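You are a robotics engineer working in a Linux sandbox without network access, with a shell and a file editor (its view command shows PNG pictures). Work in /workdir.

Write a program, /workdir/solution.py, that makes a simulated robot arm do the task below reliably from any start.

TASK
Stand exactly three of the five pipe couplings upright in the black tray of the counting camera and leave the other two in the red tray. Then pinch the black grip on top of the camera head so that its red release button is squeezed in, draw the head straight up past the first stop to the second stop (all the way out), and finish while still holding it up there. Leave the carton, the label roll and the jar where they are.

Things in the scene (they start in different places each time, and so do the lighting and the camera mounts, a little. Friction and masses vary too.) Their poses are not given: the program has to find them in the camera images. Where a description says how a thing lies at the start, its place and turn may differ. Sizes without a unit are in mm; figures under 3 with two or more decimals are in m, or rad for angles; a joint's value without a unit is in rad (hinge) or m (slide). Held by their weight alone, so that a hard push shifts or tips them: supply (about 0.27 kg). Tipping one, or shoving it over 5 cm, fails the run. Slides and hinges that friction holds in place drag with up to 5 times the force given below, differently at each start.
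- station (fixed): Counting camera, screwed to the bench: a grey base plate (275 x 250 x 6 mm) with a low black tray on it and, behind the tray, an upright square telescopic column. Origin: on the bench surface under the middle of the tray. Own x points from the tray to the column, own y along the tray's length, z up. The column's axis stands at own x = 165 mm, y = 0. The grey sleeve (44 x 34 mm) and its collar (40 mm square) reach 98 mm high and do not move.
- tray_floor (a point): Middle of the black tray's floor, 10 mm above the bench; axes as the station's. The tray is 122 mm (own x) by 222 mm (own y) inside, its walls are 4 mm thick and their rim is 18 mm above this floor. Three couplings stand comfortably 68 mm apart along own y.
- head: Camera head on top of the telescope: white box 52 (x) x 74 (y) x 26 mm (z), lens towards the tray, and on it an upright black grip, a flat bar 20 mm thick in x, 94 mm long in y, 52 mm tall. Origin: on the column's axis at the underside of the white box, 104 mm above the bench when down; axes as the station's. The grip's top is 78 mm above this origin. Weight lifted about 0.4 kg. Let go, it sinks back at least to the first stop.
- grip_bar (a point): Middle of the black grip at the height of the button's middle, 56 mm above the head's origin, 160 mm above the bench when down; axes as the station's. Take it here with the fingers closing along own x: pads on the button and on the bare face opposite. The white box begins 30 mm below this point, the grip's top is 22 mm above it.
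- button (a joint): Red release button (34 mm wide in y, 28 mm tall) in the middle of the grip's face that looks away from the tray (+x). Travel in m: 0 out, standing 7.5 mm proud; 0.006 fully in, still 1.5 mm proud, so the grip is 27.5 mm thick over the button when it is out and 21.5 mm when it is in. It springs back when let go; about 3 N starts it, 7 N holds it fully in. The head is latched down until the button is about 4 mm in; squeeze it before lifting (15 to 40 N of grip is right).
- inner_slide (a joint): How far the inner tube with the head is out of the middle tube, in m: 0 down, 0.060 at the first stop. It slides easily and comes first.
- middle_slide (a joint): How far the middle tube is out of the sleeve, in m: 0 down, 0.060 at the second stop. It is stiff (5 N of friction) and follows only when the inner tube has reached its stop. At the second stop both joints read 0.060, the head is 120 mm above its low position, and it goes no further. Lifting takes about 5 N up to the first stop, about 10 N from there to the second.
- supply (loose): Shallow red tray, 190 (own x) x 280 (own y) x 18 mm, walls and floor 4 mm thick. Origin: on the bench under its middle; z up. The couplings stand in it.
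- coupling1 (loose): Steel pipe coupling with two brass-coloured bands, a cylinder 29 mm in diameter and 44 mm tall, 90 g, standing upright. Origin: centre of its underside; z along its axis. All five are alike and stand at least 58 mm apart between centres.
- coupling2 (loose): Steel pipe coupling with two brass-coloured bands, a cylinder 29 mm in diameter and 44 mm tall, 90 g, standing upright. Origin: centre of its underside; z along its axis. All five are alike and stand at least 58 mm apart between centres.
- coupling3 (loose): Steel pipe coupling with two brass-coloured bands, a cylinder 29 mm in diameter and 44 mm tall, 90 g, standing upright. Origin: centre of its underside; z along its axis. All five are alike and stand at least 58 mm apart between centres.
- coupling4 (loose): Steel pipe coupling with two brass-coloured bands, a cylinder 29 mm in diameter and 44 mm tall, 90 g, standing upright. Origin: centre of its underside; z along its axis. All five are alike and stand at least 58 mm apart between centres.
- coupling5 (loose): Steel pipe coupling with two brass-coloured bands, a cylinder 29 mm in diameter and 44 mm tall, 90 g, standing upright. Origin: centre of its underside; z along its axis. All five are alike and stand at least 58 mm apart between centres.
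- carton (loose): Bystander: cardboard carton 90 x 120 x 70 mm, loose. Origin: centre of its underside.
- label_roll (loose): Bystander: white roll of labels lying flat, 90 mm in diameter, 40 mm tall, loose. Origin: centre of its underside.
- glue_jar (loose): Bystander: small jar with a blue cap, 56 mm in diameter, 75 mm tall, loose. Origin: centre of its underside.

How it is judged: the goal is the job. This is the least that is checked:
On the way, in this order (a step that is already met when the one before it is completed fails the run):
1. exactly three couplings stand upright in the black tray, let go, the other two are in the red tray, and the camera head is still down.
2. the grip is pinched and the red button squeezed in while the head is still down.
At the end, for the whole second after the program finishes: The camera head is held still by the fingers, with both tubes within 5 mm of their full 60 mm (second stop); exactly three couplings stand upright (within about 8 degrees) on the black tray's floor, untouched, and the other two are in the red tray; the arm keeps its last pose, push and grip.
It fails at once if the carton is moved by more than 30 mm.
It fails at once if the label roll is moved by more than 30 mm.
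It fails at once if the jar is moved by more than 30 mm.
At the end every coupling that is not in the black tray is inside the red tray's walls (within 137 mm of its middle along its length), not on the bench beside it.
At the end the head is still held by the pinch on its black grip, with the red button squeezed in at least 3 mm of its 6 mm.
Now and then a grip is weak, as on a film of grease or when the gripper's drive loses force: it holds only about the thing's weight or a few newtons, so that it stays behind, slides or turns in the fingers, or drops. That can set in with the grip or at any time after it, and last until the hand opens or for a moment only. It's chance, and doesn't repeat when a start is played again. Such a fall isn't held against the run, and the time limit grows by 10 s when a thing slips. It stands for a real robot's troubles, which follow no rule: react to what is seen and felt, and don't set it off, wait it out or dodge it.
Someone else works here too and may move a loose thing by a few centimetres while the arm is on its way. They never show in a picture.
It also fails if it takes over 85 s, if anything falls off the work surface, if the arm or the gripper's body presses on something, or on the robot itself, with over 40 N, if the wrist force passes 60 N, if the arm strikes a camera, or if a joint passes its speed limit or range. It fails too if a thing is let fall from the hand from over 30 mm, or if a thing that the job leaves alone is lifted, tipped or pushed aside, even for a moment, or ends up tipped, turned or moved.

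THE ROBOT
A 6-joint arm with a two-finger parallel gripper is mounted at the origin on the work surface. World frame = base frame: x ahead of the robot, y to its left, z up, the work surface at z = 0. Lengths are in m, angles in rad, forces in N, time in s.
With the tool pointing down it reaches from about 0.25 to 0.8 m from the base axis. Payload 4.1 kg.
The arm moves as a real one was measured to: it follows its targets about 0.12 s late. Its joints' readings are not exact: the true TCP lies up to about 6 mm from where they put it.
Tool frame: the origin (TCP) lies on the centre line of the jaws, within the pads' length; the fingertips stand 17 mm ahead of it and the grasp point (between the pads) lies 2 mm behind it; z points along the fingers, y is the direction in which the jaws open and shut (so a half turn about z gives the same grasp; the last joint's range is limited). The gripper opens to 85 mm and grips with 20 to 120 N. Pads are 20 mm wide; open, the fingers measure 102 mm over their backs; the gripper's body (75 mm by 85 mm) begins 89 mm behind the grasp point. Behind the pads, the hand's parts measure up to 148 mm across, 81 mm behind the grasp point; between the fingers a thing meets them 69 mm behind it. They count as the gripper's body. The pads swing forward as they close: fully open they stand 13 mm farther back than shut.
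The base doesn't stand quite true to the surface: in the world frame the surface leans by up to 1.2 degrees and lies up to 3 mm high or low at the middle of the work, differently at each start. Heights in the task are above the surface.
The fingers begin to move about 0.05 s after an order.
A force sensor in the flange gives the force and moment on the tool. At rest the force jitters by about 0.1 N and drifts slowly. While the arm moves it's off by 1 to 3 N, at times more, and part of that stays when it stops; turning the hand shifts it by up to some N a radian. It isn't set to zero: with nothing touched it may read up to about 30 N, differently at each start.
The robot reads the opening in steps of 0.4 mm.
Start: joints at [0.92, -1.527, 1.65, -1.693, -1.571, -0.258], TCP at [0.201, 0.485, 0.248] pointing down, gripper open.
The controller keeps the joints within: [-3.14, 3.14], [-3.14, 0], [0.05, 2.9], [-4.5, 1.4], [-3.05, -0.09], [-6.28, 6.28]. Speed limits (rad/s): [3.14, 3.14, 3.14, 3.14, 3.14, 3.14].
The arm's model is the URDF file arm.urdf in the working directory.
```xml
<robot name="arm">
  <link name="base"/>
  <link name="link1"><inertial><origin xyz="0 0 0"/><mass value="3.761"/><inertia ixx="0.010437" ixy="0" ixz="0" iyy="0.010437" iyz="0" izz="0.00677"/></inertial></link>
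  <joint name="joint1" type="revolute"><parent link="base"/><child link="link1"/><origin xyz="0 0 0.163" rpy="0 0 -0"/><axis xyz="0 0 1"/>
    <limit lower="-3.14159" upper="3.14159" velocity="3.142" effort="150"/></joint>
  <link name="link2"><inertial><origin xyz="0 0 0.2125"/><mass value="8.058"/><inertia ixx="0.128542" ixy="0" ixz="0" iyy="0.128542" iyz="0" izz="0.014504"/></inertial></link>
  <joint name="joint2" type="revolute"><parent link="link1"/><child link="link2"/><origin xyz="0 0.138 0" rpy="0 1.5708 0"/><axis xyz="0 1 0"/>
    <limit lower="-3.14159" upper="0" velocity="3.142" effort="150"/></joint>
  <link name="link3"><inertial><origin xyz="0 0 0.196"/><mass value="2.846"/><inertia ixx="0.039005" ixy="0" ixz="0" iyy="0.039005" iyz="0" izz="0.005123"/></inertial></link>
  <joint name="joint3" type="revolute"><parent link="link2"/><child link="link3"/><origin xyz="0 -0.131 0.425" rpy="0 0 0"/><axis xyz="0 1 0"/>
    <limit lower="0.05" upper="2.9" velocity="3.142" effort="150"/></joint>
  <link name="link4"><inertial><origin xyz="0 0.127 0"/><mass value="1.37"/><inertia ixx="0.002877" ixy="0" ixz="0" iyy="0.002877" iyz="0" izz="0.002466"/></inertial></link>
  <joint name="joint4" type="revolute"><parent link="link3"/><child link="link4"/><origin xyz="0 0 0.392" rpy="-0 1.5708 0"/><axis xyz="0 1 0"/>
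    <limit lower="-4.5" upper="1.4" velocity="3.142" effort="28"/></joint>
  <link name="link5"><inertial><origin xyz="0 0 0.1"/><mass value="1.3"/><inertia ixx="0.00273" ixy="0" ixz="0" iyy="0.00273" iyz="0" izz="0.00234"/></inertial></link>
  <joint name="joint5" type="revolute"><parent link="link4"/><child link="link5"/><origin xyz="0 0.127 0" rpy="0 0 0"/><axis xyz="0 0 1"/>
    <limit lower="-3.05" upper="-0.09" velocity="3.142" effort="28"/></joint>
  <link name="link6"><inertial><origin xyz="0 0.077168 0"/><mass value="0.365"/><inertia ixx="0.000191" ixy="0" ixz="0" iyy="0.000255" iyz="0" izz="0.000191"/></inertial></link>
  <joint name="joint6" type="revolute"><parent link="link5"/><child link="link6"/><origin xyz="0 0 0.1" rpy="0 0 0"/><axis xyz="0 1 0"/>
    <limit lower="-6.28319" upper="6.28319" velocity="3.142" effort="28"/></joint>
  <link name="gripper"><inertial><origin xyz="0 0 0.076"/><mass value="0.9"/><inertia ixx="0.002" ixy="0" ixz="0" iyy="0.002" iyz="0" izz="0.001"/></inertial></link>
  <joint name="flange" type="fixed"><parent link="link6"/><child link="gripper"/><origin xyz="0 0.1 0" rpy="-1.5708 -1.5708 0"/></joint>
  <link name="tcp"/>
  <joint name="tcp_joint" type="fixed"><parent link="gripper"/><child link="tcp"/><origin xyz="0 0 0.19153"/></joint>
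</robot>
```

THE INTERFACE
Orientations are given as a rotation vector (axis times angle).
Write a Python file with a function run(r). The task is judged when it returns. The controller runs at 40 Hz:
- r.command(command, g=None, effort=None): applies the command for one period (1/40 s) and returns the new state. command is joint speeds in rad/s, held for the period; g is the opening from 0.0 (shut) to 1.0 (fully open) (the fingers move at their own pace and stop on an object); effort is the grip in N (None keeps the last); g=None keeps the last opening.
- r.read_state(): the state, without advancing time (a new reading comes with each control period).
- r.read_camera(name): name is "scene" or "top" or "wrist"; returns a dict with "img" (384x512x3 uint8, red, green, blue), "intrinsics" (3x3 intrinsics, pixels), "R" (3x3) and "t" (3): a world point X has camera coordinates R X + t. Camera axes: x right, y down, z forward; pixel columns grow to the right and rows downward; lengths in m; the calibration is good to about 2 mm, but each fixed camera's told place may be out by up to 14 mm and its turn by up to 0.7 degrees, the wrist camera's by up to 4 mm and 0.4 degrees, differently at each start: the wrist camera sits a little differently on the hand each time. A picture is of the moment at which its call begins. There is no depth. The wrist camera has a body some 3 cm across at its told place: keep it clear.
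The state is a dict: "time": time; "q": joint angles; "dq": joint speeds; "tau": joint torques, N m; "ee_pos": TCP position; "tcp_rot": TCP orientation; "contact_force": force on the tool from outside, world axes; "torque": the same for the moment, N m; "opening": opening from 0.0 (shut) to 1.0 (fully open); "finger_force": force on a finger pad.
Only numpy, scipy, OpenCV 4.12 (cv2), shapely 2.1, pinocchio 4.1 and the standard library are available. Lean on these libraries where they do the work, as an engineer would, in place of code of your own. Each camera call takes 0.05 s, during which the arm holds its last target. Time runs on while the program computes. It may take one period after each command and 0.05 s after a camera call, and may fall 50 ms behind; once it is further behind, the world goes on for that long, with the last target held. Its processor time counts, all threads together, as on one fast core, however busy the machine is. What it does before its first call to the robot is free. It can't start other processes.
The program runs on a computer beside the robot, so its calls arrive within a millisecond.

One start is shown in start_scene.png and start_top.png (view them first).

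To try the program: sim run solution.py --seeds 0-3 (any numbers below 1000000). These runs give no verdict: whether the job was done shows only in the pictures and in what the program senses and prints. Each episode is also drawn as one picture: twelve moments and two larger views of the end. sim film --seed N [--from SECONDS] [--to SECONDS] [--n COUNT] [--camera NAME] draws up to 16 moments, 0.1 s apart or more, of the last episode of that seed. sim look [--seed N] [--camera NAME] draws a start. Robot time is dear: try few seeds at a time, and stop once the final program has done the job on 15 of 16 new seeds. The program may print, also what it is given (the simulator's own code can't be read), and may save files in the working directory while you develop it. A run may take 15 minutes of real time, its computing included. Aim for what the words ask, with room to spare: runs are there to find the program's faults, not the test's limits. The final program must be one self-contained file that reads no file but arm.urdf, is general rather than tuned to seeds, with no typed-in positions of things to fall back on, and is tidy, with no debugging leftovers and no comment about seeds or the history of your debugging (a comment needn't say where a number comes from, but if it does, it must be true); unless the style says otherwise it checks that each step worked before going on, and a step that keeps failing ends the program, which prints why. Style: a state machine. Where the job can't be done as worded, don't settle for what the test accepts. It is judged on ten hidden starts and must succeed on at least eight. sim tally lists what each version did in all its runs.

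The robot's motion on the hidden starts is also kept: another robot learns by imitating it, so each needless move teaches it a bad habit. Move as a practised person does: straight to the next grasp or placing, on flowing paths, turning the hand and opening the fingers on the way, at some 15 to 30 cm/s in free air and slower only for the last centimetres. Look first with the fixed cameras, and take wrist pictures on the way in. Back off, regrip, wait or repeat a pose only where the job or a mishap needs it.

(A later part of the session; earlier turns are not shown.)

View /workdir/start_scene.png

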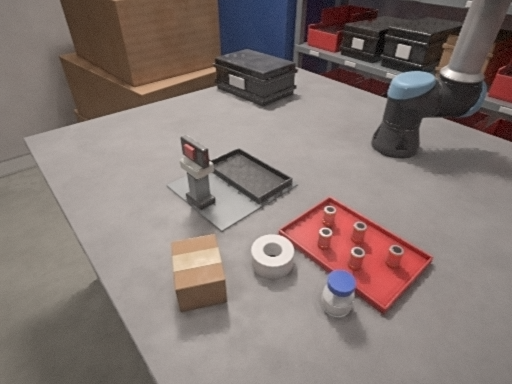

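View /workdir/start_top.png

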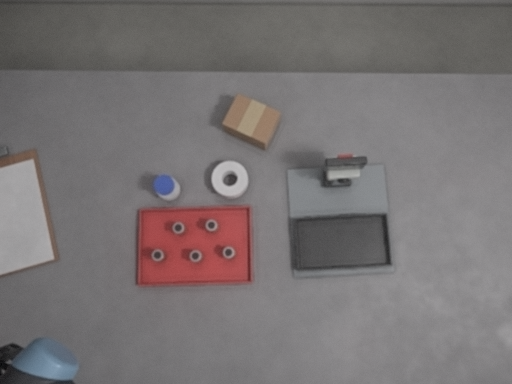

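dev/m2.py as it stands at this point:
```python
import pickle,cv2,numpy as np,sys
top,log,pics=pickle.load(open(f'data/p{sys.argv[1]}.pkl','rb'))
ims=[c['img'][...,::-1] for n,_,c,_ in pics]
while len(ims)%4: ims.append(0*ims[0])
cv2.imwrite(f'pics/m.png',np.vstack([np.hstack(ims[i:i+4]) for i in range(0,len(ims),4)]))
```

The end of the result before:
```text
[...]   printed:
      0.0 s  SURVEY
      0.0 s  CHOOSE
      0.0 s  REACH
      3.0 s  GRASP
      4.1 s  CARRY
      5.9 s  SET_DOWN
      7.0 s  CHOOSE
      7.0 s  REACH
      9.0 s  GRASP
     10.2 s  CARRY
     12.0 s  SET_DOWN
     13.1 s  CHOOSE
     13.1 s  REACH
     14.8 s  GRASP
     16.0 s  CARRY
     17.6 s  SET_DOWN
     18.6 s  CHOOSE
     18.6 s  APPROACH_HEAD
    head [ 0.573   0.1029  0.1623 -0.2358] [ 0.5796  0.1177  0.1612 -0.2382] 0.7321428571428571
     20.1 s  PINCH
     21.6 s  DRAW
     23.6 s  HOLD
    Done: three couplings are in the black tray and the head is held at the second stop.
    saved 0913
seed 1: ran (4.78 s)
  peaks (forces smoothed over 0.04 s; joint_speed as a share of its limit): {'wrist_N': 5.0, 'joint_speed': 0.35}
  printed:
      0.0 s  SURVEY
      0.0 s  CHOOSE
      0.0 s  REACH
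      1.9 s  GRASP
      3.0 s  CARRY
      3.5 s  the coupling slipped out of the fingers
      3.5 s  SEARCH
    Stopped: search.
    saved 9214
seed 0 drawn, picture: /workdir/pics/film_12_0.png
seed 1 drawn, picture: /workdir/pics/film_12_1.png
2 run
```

View /workdir/pics/film_12_0.png

```bash
cd /workdir; cat > dev/tr.py <<'E'
import pickle,sys,numpy as np
np.set_printoptions(precision=1,suppress=True,linewidth=200,floatmode='fixed')
ev=pickle.load(open(f'data/r{sys.argv[1]}.pkl','rb'))
for a,b in zip(sys.argv[2::2],sys.argv[3::2]):
  z=None;p=None
  for e in ev:
    if e[0]=='cmd' and float(a)<=e[1]['time']<=float(b):
        s=e[1]; z=s['contact_force'] if z is None else z
        v=0 if p is None else np.linalg.norm(s['ee_pos']-p['ee_pos'])/(s['time']-p['time']); p=s
        print('%.3f'%s['time'],s['ee_pos']*1000,'v%3.0f'%(v*1000),s['contact_force']-z,'gap %.1f ff %.1f'%(s['opening']*85,s['finger_force']))
    if e[0]=='cam' and float(a)<=e[3]['time']<=float(b): print('cam',e[2])
  print()
E
cat > dev/pics.py <<'E'
import pickle,sys,numpy as np,cv2
ev=pickle.load(open(f'data/r{sys.argv[1]}.pkl','rb'))
a,b=(float(sys.argv[2]),float(sys.argv[3])) if len(sys.argv)>2 else (0.01,99)
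ims=[]
for e in ev:
    if e[0]=='cam' and a<=e[3]['time']<=b:
        im=e[1]['img'][...,::-1].copy(); cv2.putText(im,'%.2f'%e[3]['time'],(5,20),0,.6,(0,255,255),2); ims.append(im)
while len(ims)%4: ims.append(0*ims[0])
cv2.imwrite('pics/m.png',np.vstack([np.hstack(ims[i:i+4]) for i in range(0,len(ims),4)]))
E
python3 dev/tr.py 9214 2.5 3.6; python3 dev/tr.py 0913 6.2 7.1 12.5 13.1 20.8 24.2; python3 dev/pics.py 0913
```

View /workdir/pics/m.png

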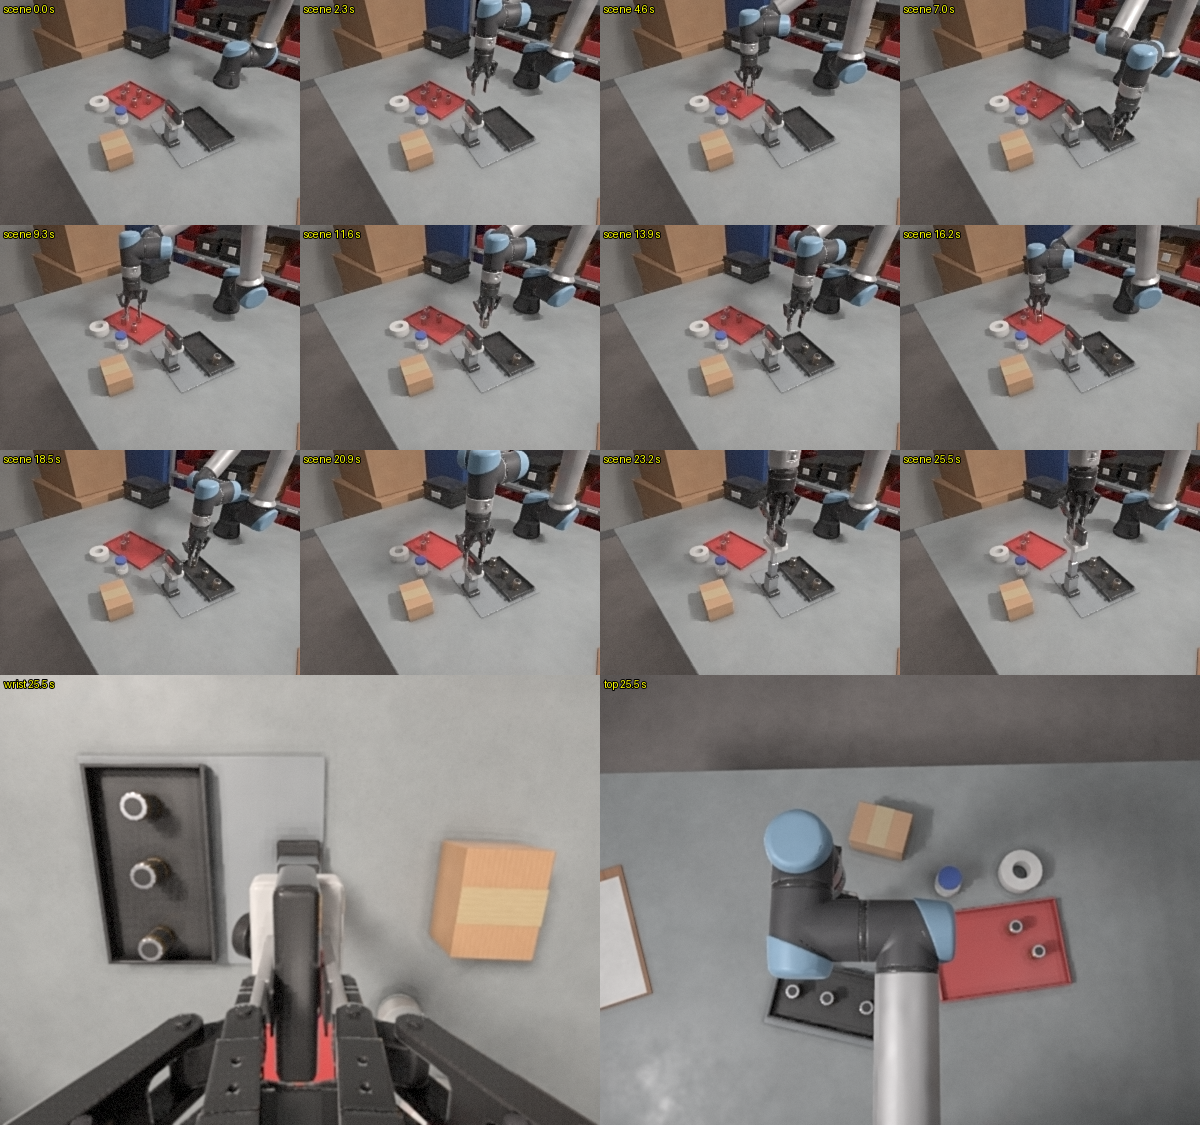

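```text
2.500 [472.7 153.7  57.7] v  0 [0.0 0.0 0.0] gap 51.9 ff 0.0
2.525 [472.7 153.7  54.5] v128 [-0.6  0.2  0.5] gap 51.9 ff 0.0
2.550 [472.7 153.7  51.6] v118 [-0.4 -0.2 -0.6] gap 51.9 ff 0.0
2.575 [472.6 153.6  48.9] v107 [-0.2  0.3 -0.5] gap 51.9 ff 0.0
2.600 [472.6 153.6  46.5] v 95 [-0.7 -0.0 -0.3] gap 51.9 ff 0.0
2.625 [472.6 153.6  44.5] v 83 [-0.4  0.0  0.1] gap 51.9 ff 0.0
2.650 [472.6 153.6  42.7] v 70 [-0.3 -0.1  0.3] gap 51.9 ff 0.0
2.675 [472.5 153.6  41.2] v 58 [-0.1 -0.6  0.1] gap 51.9 ff 0.0
2.700 [472.6 153.6  40.1] v 45 [-0.5 -0.7  0.2] gap 51.9 ff 0.0
2.725 [472.6 153.6  39.3] v 33 [-0.3 -0.9 -0.2] gap 51.9 ff 0.0
2.750 [472.6 153.6  38.6] v 28 [-0.3 -0.6  0.1] gap 51.9 ff 0.0
2.775 [472.6 153.6  38.1] v 20 [-0.7 -0.4  0.1] gap 49.7 ff 0.0
2.800 [472.6 153.6  37.7] v 14 [-0.5 -0.3  0.1] gap 46.2 ff 0.0
2.825 [472.6 153.6  37.5] v  9 [-0.3 -0.3  0.0] gap 42.4 ff 0.0
2.850 [472.6 153.6  37.4] v  6 [-0.2 -0.3  0.2] gap 38.5 ff 0.0
2.875 [472.6 153.6  37.3] v  4 [-0.5 -0.1  0.0] gap 35.0 ff 0.0
2.900 [472.7 153.6  37.2] v  2 [-0.6 -0.3 -0.0] gap 31.2 ff 0.0
2.925 [472.7 153.6  37.2] v  1 [0.1 0.3 5.0] gap 27.3 ff 3.9
2.950 [472.9 153.6  37.4] v 11 [-1.6 -0.1  4.7] gap 26.3 ff 25.4
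2.975 [472.9 153.6  37.4] v  0 [-1.9 -0.3  4.4] gap 26.3 ff 25.4
3.000 [472.9 153.6  37.4] v  0 [-1.9 -0.3  5.2] gap 26.3 ff 25.4
3.025 [472.9 153.6  37.4] v  0 [-1.4 -0.6  5.1] gap 26.3 ff 25.4
3.050 [472.9 153.6  37.4] v  0 [-1.5 -0.4  4.9] gap 26.3 ff 25.4
3.075 [472.9 153.6  37.4] v  0 [-1.5 -0.4  4.4] gap 26.3 ff 25.4
3.100 [472.8 153.6  37.4] v  1 [-0.5 -0.2  1.7] gap 26.3 ff 25.2
3.125 [472.8 153.6  37.5] v  4 [-0.6 -0.3 -0.7] gap 26.3 ff 25.0
3.150 [472.6 153.6  37.7] v  9 [-0.5 -0.2 -1.3] gap 26.6 ff 22.2
3.175 [472.6 153.6  38.1] v 18 [-0.5 -0.4 -1.2] gap 27.3 ff 6.4
3.200 [472.5 153.6  39.0] v 34 [ 0.2 -0.2 -1.7] gap 27.3 ff 6.2
3.225 [472.5 153.6  40.2] v 51 [ 0.3 -0.3 -1.9] gap 27.3 ff 6.1
3.250 [472.4 153.6  42.0] v 72 [ 0.3  0.2 -2.4] gap 27.3 ff 5.8
3.275 [472.4 153.6  44.4] v 93 [ 0.2 -0.2 -2.2] gap 27.3 ff 5.5
3.300 [472.4 153.6  47.2] v115 [-0.7 -0.4 -1.9] gap 27.3 ff 5.2
3.325 [472.4 153.6  50.6] v136 [-0.7 -0.0 -1.8] gap 27.3 ff 5.5
3.350 [472.5 153.6  54.4] v153 [-1.4 -1.4 -1.8] gap 27.3 ff 6.6
3.375 [472.5 153.6  58.6] v167 [-0.8 -0.6 -1.7] gap 27.0 ff 7.0
3.400 [472.6 153.6  63.1] v178 [-0.1 -0.9 -0.7] gap 27.0 ff 7.2
3.425 [472.6 153.5  67.7] v184 [ 0.9  0.4 -0.6] gap 26.6 ff 7.2
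3.450 [472.6 153.3  72.3] v186 [-0.2  0.4  0.6] gap 23.5 ff 0.0
3.475 [472.6 152.8  76.9] v184 [0.4 0.4 0.3] gap 17.5 ff 0.0

6.200 [433.5 222.8  91.5] v  0 [0.0 0.0 0.0] gap 26.6 ff 24.8
6.225 [433.6 224.0  89.8] v 84 [-0.6 -0.8 -0.3] gap 26.6 ff 24.8
6.250 [433.7 225.0  87.6] v 97 [-0.7 -0.2 -0.3] gap 26.6 ff 24.8
6.275 [433.8 225.8  85.1] v106 [-0.7  0.0 -0.3] gap 26.6 ff 24.8
6.300 [433.9 226.3  82.2] v119 [-0.8 -0.7 -0.5] gap 26.6 ff 24.8
6.325 [434.0 226.8  79.0] v128 [-0.7 -0.6  0.2] gap 26.6 ff 24.8
6.350 [434.0 227.0  75.7] v134 [-0.2 -0.3 -0.4] gap 26.6 ff 24.8
6.375 [434.0 227.2  72.3] v136 [ 0.6 -0.2 -1.7] gap 26.6 ff 24.8
6.400 [434.0 227.3  68.9] v134 [-0.3 -0.3 -2.0] gap 26.6 ff 24.8
6.425 [433.9 227.4  65.7] v129 [-0.9 -0.3 -2.3] gap 26.6 ff 24.8
6.450 [433.9 227.5  62.7] v121 [-0.2  0.1 -1.8] gap 26.6 ff 24.8
6.475 [433.8 227.5  59.9] v113 [-0.6  0.1 -1.3] gap 26.6 ff 24.8
6.500 [433.8 227.5  57.3] v102 [-0.8 -0.4 -2.0] gap 26.6 ff 24.8
6.525 [433.8 227.5  55.0] v 92 [-0.6 -1.0 -2.1] gap 26.6 ff 24.8
6.550 [433.8 227.5  53.0] v 82 [-0.8 -0.9 -1.9] gap 26.6 ff 24.8
6.575 [433.8 227.5  51.2] v 72 [-0.6 -0.4 -1.8] gap 26.6 ff 24.8
6.600 [433.8 227.5  49.6] v 62 [-0.2 -0.7 -1.7] gap 26.6 ff 24.8
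6.625 [433.8 227.5  48.3] v 55 [-0.5 -0.2 -1.4] gap 26.6 ff 24.8
6.650 [433.8 227.5  47.1] v 47 [ 0.3 -0.4 -1.7] gap 26.6 ff 24.8
6.675 [433.8 227.5  46.1] v 37 [ 0.0 -0.1 -1.0] gap 26.6 ff 24.8
6.700 [433.9 227.5  45.2] v 36 [ 0.6 -0.1 -1.2] gap 26.6 ff 24.8
6.725 [433.8 227.5  44.4] v 34 [ 0.5 -0.3 -1.2] gap 26.6 ff 24.8
6.750 [433.8 227.5  43.6] v 31 [ 0.1 -0.1 -1.1] gap 26.6 ff 24.8
6.775 [433.8 227.5  42.9] v 29 [-0.2 -0.5 -1.4] gap 26.6 ff 24.8
6.800 [433.8 227.5  42.2] v 27 [-0.4 -0.2 -1.2] gap 26.6 ff 24.8
6.825 [433.9 227.5  41.6] v 26 [ 0.2 -0.2 -1.2] gap 26.6 ff 24.8
6.850 [433.9 227.5  41.0] v 23 [-5.4 -2.7 22.4] gap 26.6 ff 26.8
6.875 [434.4 227.6  40.9] v 19 [-6.9 -2.5 30.5] gap 26.6 ff 27.5
6.900 [434.7 227.7  40.9] v 15 [-6.5 -2.2 29.5] gap 26.6 ff 27.4
6.925 [434.7 227.7  40.9] v  3 [-0.6  0.2 -0.5] gap 29.1 ff 0.0
6.950 [434.2 227.6  40.7] v 21 [-0.6 -0.2 -0.3] gap 32.6 ff 0.0
6.975 [434.0 227.5  40.7] v  8 [-0.3 -0.2 -0.4] gap 36.1 ff 0.0
7.000 [434.0 227.5  40.7] v  4 [-0.3  0.1 -0.3] gap 39.9 ff 0.0
7.025 [434.0 227.5  40.8] v  3 [-0.0 -0.3 -0.5] gap 43.4 ff 0.0
7.050 [434.0 227.5  40.9] v  4 [-0.1 -0.5 -0.2] gap 47.3 ff 0.0
7.075 [433.9 227.5  41.0] v  4 [-0.1 -0.2 -0.4] gap 50.8 ff 0.0
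7.100 [433.9 227.5  41.1] v  6 [-0.1  0.1 -0.6] gap 51.9 ff 0.0

12.500 [417.7 156.6  70.3] v  0 [0.0 0.0 0.0] gap 26.6 ff 25.2
12.525 [417.7 156.5  66.8] v139 [-0.4  0.2 -0.2] gap 26.6 ff 25.2
12.550 [417.6 156.5  63.5] v133 [-0.2 -0.1  0.5] gap 26.6 ff 25.2
12.575 [417.6 156.5  60.3] v125 [ 0.1  0.0 -0.2] gap 26.6 ff 25.2
12.600 [417.5 156.5  57.5] v115 [ 0.4 -0.1  0.2] gap 26.6 ff 25.2
12.625 [417.5 156.5  54.8] v105 [-0.3 -0.8 -0.3] gap 26.6 ff 25.2
12.650 [417.5 156.5  52.5] v 94 [ 0.1 -0.6 -0.0] gap 26.6 ff 25.2
12.675 [417.5 156.5  50.4] v 84 [-0.3 -1.1 -0.6] gap 26.6 ff 25.2
12.700 [417.5 156.5  48.5] v 74 [-0.1 -1.3 -0.3] gap 26.6 ff 25.2
12.725 [417.4 156.5  46.9] v 65 [-0.1 -0.8  0.1] gap 26.6 ff 25.2
12.750 [417.4 156.5  45.5] v 56 [-0.7 -1.0  0.4] gap 26.6 ff 25.2
12.775 [417.4 156.5  44.3] v 48 [-0.1 -0.5 -0.5] gap 26.6 ff 25.2
12.800 [417.4 156.5  43.2] v 42 [-0.1 -0.4  0.0] gap 26.6 ff 25.2
12.825 [417.5 156.5  42.4] v 36 [ 0.2 -0.7  0.1] gap 26.6 ff 25.2
12.850 [417.5 156.5  41.5] v 33 [-0.3 -0.9  0.3] gap 26.6 ff 25.2
12.875 [417.5 156.5  40.8] v 30 [-0.3 -0.7  0.3] gap 26.6 ff 25.2
12.900 [417.5 156.5  40.1] v 28 [-0.1 -0.8  0.2] gap 26.6 ff 25.2
12.925 [417.7 156.5  39.5] v 23 [-6.0 -2.7 28.7] gap 26.6 ff 27.7
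12.950 [418.2 156.5  39.4] v 22 [-8.8 -2.7 39.1] gap 26.6 ff 28.7
12.975 [418.6 156.6  39.5] v 17 [-8.0 -2.3 37.9] gap 26.6 ff 28.6
13.000 [418.5 156.6  39.5] v  3 [ 0.1 -1.4  1.1] gap 29.1 ff 0.0
13.025 [418.0 156.5  39.2] v 23 [-0.1 -1.6  1.0] gap 32.6 ff 0.0
13.050 [417.8 156.5  39.2] v  9 [-0.1 -1.2  1.3] gap 36.1 ff 0.0
13.075 [417.7 156.5  39.2] v  4 [ 0.3 -1.0  1.1] gap 39.9 ff 0.0
13.100 [417.7 156.5  39.3] v  4 [ 0.2 -0.8  1.2] gap 43.4 ff 0.0

20.800 [580.3 117.5 170.5] v  0 [0.0 0.0 0.0] gap 51.9 ff 0.0
20.825 [580.3 117.5 168.1] v 98 [-0.3  0.0 -0.1] gap 51.9 ff 0.0
20.850 [580.3 117.5 165.9] v 86 [0.3 0.1 0.5] gap 51.9 ff 0.0
20.875 [580.2 117.5 164.1] v 73 [ 0.6  0.0 -0.2] gap 51.9 ff 0.0
20.900 [580.2 117.5 162.6] v 61 [ 0.2  0.4 -0.8] gap 51.9 ff 0.0
20.925 [580.2 117.6 161.3] v 49 [-0.3  0.3 -0.9] gap 51.9 ff 0.0
20.950 [580.2 117.5 160.4] v 38 [-0.0  0.5 -0.0] gap 51.9 ff 0.0
20.975 [580.3 117.5 159.7] v 26 [ 0.6  0.3 -0.3] gap 51.9 ff 0.0
21.000 [580.3 117.5 159.2] v 21 [-0.1  0.4  0.3] gap 51.9 ff 0.0
21.025 [580.3 117.6 158.8] v 15 [0.1 0.8 0.2] gap 51.9 ff 0.0
21.050 [580.3 117.5 158.6] v 10 [0.2 0.5 0.3] gap 49.7 ff 0.0
21.075 [580.3 117.5 158.4] v  6 [0.5 0.5 0.1] gap 46.2 ff 0.0
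21.100 [580.3 117.6 158.3] v  4 [0.2 0.7 0.6] gap 42.4 ff 0.0
21.125 [580.3 117.6 158.3] v  2 [0.2 0.5 0.4] gap 38.5 ff 0.0
21.150 [580.3 117.6 158.3] v  1 [0.4 0.7 0.3] gap 35.0 ff 0.0
21.175 [580.4 117.5 158.3] v  3 [3.2 0.1 3.4] gap 31.2 ff 1.5
21.200 [580.7 117.5 158.5] v 14 [ 4.6 -0.2  4.7] gap 27.3 ff 2.1
21.225 [580.9 117.4 158.7] v 12 [1.6 0.4 5.3] gap 23.8 ff 4.3
21.250 [580.8 117.5 158.8] v  6 [-4.8  0.7 15.4] gap 20.3 ff 27.5
21.275 [580.7 117.5 158.9] v  7 [-2.9  1.1 10.1] gap 20.0 ff 43.4
21.300 [580.7 117.5 158.9] v  2 [-1.8  1.2  7.5] gap 20.0 ff 43.1
21.325 [580.7 117.5 158.9] v  1 [-2.2  0.6  8.1] gap 20.0 ff 43.3
21.350 [580.7 117.6 158.9] v  1 [-2.2  0.6  8.0] gap 20.0 ff 43.2
21.375 [580.7 117.6 158.9] v  0 [-2.1  0.7  8.3] gap 20.0 ff 43.2
21.400 [580.6 117.6 158.9] v  0 [-1.9  1.0  8.1] gap 20.0 ff 43.2
21.425 [580.6 117.6 158.9] v  0 [-1.8  1.0  7.9] gap 20.0 ff 43.2
21.450 [580.6 117.5 158.9] v  1 [-1.6  0.7  7.9] gap 20.0 ff 43.2
21.475 [580.6 117.5 158.9] v  0 [-1.9  0.9  8.0] gap 20.0 ff 43.2
21.500 [580.6 117.5 158.9] v  0 [-1.9  0.8  7.7] gap 20.0 ff 43.2
21.525 [580.6 117.5 158.9] v  0 [-1.7  1.1  7.7] gap 20.0 ff 43.2
21.550 [580.6 117.5 158.9] v  0 [-2.1  1.1  7.7] gap 20.0 ff 43.2
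21.575 [580.6 117.5 158.9] v  0 [-1.5  0.9  7.7] gap 20.0 ff 43.2
21.600 [580.6 117.6 158.9] v  0 [-1.4  0.6  7.9] gap 20.0 ff 43.2
21.625 [580.6 117.5 158.9] v  0 [-1.7  0.8  7.6] gap 20.0 ff 43.2
21.650 [580.6 117.5 158.9] v  0 [-1.4  1.2  7.4] gap 20.0 ff 43.1
21.675 [580.6 117.5 158.9] v  1 [-1.4  0.7  6.2] gap 20.0 ff 43.1
21.700 [580.5 117.5 158.9] v  2 [-1.1  0.7  4.2] gap 20.0 ff 42.9
21.725 [580.4 117.5 159.0] v  4 [-0.1  0.9  1.4] gap 20.0 ff 42.7
21.750 [580.4 117.6 159.1] v  6 [ 0.8  1.7 -4.4] gap 20.0 ff 42.3
21.775 [580.2 117.6 159.3] v 10 [ 2.2  1.2 -8.5] gap 20.0 ff 42.2
21.800 [580.1 117.5 159.8] v 20 [ 3.0  1.1 -8.6] gap 20.0 ff 42.3
21.825 [580.1 117.5 160.8] v 37 [ 3.7  0.9 -8.9] gap 20.0 ff 42.4
21.850 [580.1 117.5 162.1] v 53 [ 3.8  0.7 -8.1] gap 20.0 ff 42.4
21.875 [580.1 117.5 163.8] v 67 [ 2.7  0.1 -8.9] gap 20.0 ff 42.4
21.900 [580.1 117.5 165.8] v 80 [ 2.4  0.7 -8.5] gap 20.0 ff 42.4
21.925 [580.1 117.5 168.1] v 91 [ 2.6  1.1 -7.8] gap 20.0 ff 42.4
21.950 [580.1 117.5 170.6] v100 [ 2.2  0.8 -8.7] gap 20.0 ff 42.4
21.975 [580.2 117.5 173.2] v107 [ 1.4  0.3 -8.3] gap 20.0 ff 42.4
22.000 [580.2 117.5 176.0] v111 [ 1.2  0.6 -8.0] gap 20.0 ff 42.3
22.025 [580.2 117.5 178.9] v114 [ 1.2  0.4 -8.4] gap 20.0 ff 42.3
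22.050 [580.2 117.5 181.8] v117 [ 1.0 -0.1 -8.2] gap 20.0 ff 42.3
22.075 [580.2 117.4 184.7] v117 [ 1.2 -0.6 -8.1] gap 20.0 ff 42.3
22.100 [580.2 117.4 187.7] v118 [ 1.0 -0.8 -7.7] gap 20.0 ff 42.3
22.125 [580.2 117.4 190.6] v119 [ 0.9 -0.9 -8.3] gap 20.0 ff 42.3
22.150 [580.2 117.4 193.6] v120 [ 0.7 -0.2 -9.1] gap 20.0 ff 42.3
22.175 [580.2 117.4 196.6] v119 [ 0.6 -0.6 -8.8] gap 20.0 ff 42.3
22.200 [580.2 117.4 199.6] v120 [ 0.5 -0.3 -9.1] gap 20.0 ff 42.3
22.225 [580.2 117.4 202.6] v119 [ 0.6 -0.7 -8.4] gap 20.0 ff 42.3
22.250 [580.2 117.4 205.6] v120 [-0.4 -1.1 -8.3] gap 20.0 ff 42.3
22.275 [580.2 117.4 208.6] v120 [ 0.0 -0.9 -8.3] gap 20.0 ff 42.3
22.300 [580.2 117.4 211.6] v120 [ 0.7 -0.3 -8.6] gap 20.0 ff 42.3
22.325 [580.2 117.3 214.6] v120 [ 0.7 -0.6 -8.6] gap 20.0 ff 42.3
22.350 [580.2 117.3 217.6] v120 [-0.1 -0.2 -8.8] gap 20.0 ff 42.3
22.375 [580.2 117.3 220.5] v119 [  0.3  -0.2 -13.2] gap 20.0 ff 41.8
22.400 [580.1 117.3 223.4] v114 [  0.3  -0.8 -13.6] gap 20.0 ff 42.0
22.425 [580.1 117.3 226.3] v115 [  1.2  -0.9 -13.4] gap 20.0 ff 42.1
22.450 [580.1 117.3 229.2] v117 [  0.8  -0.9 -13.3] gap 20.0 ff 42.1
22.475 [580.1 117.3 232.2] v119 [  0.7  -1.7 -13.6] gap 20.0 ff 42.1
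22.500 [580.1 117.3 235.1] v119 [  0.4  -1.6 -13.1] gap 20.0 ff 42.1
22.525 [580.1 117.3 238.1] v119 [  0.6  -1.4 -13.4] gap 20.0 ff 42.1
22.550 [580.1 117.2 241.1] v119 [  0.1  -2.1 -14.2] gap 20.0 ff 42.0
22.575 [580.1 117.2 244.1] v120 [ -0.4  -1.5 -12.8] gap 20.0 ff 42.0
22.600 [580.1 117.2 247.1] v119 [ -0.9  -1.7 -12.8] gap 20.0 ff 42.0
22.625 [580.1 117.2 250.0] v118 [ -0.7  -2.7 -13.3] gap 20.0 ff 42.0
22.650 [580.1 117.2 252.9] v115 [ -0.8  -2.3 -12.7] gap 20.0 ff 42.0
22.675 [580.1 117.2 255.7] v111 [ -0.4  -2.9 -13.1] gap 20.0 ff 42.0
22.700 [580.1 117.1 258.3] v104 [ -0.3  -1.9 -12.4] gap 20.0 ff 42.0
22.725 [580.1 117.1 260.7] v 96 [ -0.9  -2.7 -12.2] gap 20.0 ff 42.0
22.750 [580.1 117.1 262.8] v 86 [ -0.7  -2.1 -12.1] gap 20.0 ff 42.0
22.775 [580.1 117.1 264.7] v 75 [ -0.7  -2.7 -12.4] gap 20.0 ff 42.0
22.800 [580.1 117.1 266.3] v 63 [ -0.7  -2.0 -12.4] gap 20.0 ff 42.0
22.825 [580.1 117.0 267.6] v 52 [ -0.5  -1.4 -12.5] gap 20.0 ff 42.0
22.850 [580.1 117.0 268.7] v 43 [ -0.3  -2.1 -12.3] gap 20.0 ff 42.0
22.875 [580.1 117.0 269.5] v 34 [ -0.5  -1.7 -12.2] gap 20.0 ff 42.1
22.900 [580.1 117.0 270.2] v 28 [ -0.6  -2.1 -12.2] gap 20.0 ff 42.1
22.925 [580.1 117.0 270.8] v 23 [ -0.5  -2.1 -11.9] gap 20.0 ff 42.1
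22.950 [580.1 117.0 271.3] v 20 [ -0.7  -2.2 -12.4] gap 20.0 ff 42.2
22.975 [580.0 117.0 271.8] v 18 [ -0.6  -2.4 -12.5] gap 20.0 ff 42.2
23.000 [580.0 117.0 272.2] v 17 [ -0.7  -2.7 -12.3] gap 20.0 ff 42.2
23.025 [580.0 117.0 272.6] v 17 [ -0.7  -2.5 -12.4] gap 20.0 ff 42.2
23.050 [580.0 117.0 273.0] v 16 [ -0.9  -2.8 -11.9] gap 20.0 ff 42.2
23.075 [580.0 116.9 273.4] v 16 [ -0.4  -3.0 -12.0] gap 20.0 ff 42.2
23.100 [580.0 116.9 273.8] v 15 [ -0.6  -2.3 -12.4] gap 20.0 ff 42.2
23.125 [580.0 116.9 274.2] v 15 [ -0.6  -2.6 -12.0] gap 20.0 ff 42.2
23.150 [580.0 116.9 274.5] v 15 [ -0.3  -2.2 -12.7] gap 20.0 ff 42.2
23.175 [580.0 116.9 274.9] v 15 [ -0.9  -2.2 -12.7] gap 20.0 ff 42.2
23.200 [580.0 116.9 275.3] v 15 [ -1.0  -2.1 -12.5] gap 20.0 ff 42.2
23.225 [580.0 116.9 275.7] v 15 [ -1.0  -1.7 -12.5] gap 20.0 ff 42.2
23.250 [580.0 116.9 276.0] v 15 [ -0.6  -2.1 -12.4] gap 20.0 ff 42.2
23.275 [580.0 116.9 276.4] v 15 [ -0.7  -1.9 -12.8] gap 20.0 ff 42.2
23.300 [580.0 116.8 276.8] v 15 [ -0.5  -1.9 -12.3] gap 20.0 ff 42.2
23.325 [580.0 116.8 277.2] v 15 [ -0.7  -1.9 -12.6] gap 20.0 ff 42.2
23.350 [580.0 116.8 277.5] v 15 [ -0.3  -1.8 -12.6] gap 20.0 ff 42.2
23.375 [580.0 116.8 277.9] v 15 [ -0.6  -1.8 -12.7] gap 20.0 ff 42.1
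23.400 [580.0 116.8 278.3] v 15 [ -0.5  -2.0 -12.4] gap 20.0 ff 42.1
23.425 [580.0 116.8 278.7] v 15 [ -0.3  -2.0 -12.4] gap 20.0 ff 42.1
23.450 [580.0 116.8 279.0] v 15 [ -0.8  -2.0 -12.5] gap 20.0 ff 42.1
23.475 [580.0 116.8 279.4] v 15 [ -0.2  -2.3 -14.3] gap 20.0 ff 41.9
23.500 [579.9 116.8 279.6] v  9 [  0.5  -1.5 -21.5] gap 20.0 ff 41.4
23.525 [579.8 116.8 279.7] v  4 [  1.0  -1.6 -24.2] gap 20.0 ff 41.3
23.550 [579.8 116.8 279.8] v  4 [  1.7  -1.7 -27.3] gap 20.0 ff 41.1
23.575 [579.7 116.8 279.8] v  4 [  2.1  -1.8 -30.6] gap 20.0 ff 41.0
23.600 [579.6 116.8 279.9] v  4 [  2.7  -1.6 -33.8] gap 20.0 ff 40.9
23.625 [579.6 116.8 280.0] v  4 [  3.1  -1.9 -37.1] gap 20.0 ff 40.8
23.650 [579.5 116.8 280.1] v  4 [  3.0  -2.1 -40.1] gap 20.0 ff 40.7
23.675 [579.5 116.7 280.0] v  4 [  2.9  -1.8 -32.8] gap 20.0 ff 41.5
23.700 [579.6 116.7 279.7] v 12 [  2.2  -1.6 -22.0] gap 20.0 ff 42.3
23.725 [579.6 116.6 279.5] v  9 [  1.6  -1.5 -16.0] gap 20.0 ff 42.6
23.750 [579.7 116.6 279.4] v  3 [  0.9  -1.2 -12.7] gap 20.0 ff 42.7
23.775 [579.7 116.6 279.4] v  1 [  1.2  -1.1 -10.1] gap 20.0 ff 42.7
23.800 [579.6 116.6 279.4] v  2 [ 1.3 -1.2 -9.3] gap 20.0 ff 42.7
23.825 [579.6 116.6 279.4] v  1 [ 1.5 -1.0 -8.7] gap 20.0 ff 42.6
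23.850 [579.6 116.6 279.4] v  1 [ 1.3 -1.0 -8.8] gap 20.0 ff 42.6
23.875 [579.6 116.6 279.4] v  1 [ 1.3 -1.1 -7.7] gap 20.0 ff 42.6
23.900 [579.6 116.5 279.4] v  0 [ 1.4 -1.0 -8.4] gap 20.0 ff 42.6
23.925 [579.6 116.5 279.4] v  0 [ 1.4 -1.3 -8.5] gap 20.0 ff 42.6
23.950 [579.6 116.5 279.4] v  0 [ 1.6 -1.1 -8.4] gap 20.0 ff 42.6
23.975 [579.6 116.5 279.4] v  0 [ 1.2 -1.3 -8.3] gap 20.0 ff 42.5
24.000 [579.6 116.5 279.4] v  0 [ 1.1 -1.2 -8.3] gap 20.0 ff 42.5
24.025 [579.6 116.6 279.4] v  0 [ 1.3 -1.0 -8.2] gap 20.0 ff 42.5
24.050 [579.6 116.6 279.4] v  0 [ 1.5 -1.0 -8.4] gap 20.0 ff 42.5
24.075 [579.6 116.5 279.4] v  0 [ 1.6 -0.9 -8.5] gap 20.0 ff 42.5
24.100 [579.6 116.5 279.4] v  0 [ 1.3 -1.2 -8.3] gap 20.0 ff 42.5
24.125 [579.6 116.5 279.4] v  0 [ 1.5 -1.3 -8.4] gap 20.0 ff 42.5
24.150 [579.6 116.5 279.4] v  0 [ 1.5 -1.2 -8.0] gap 20.0 ff 42.5
cam wrist
```

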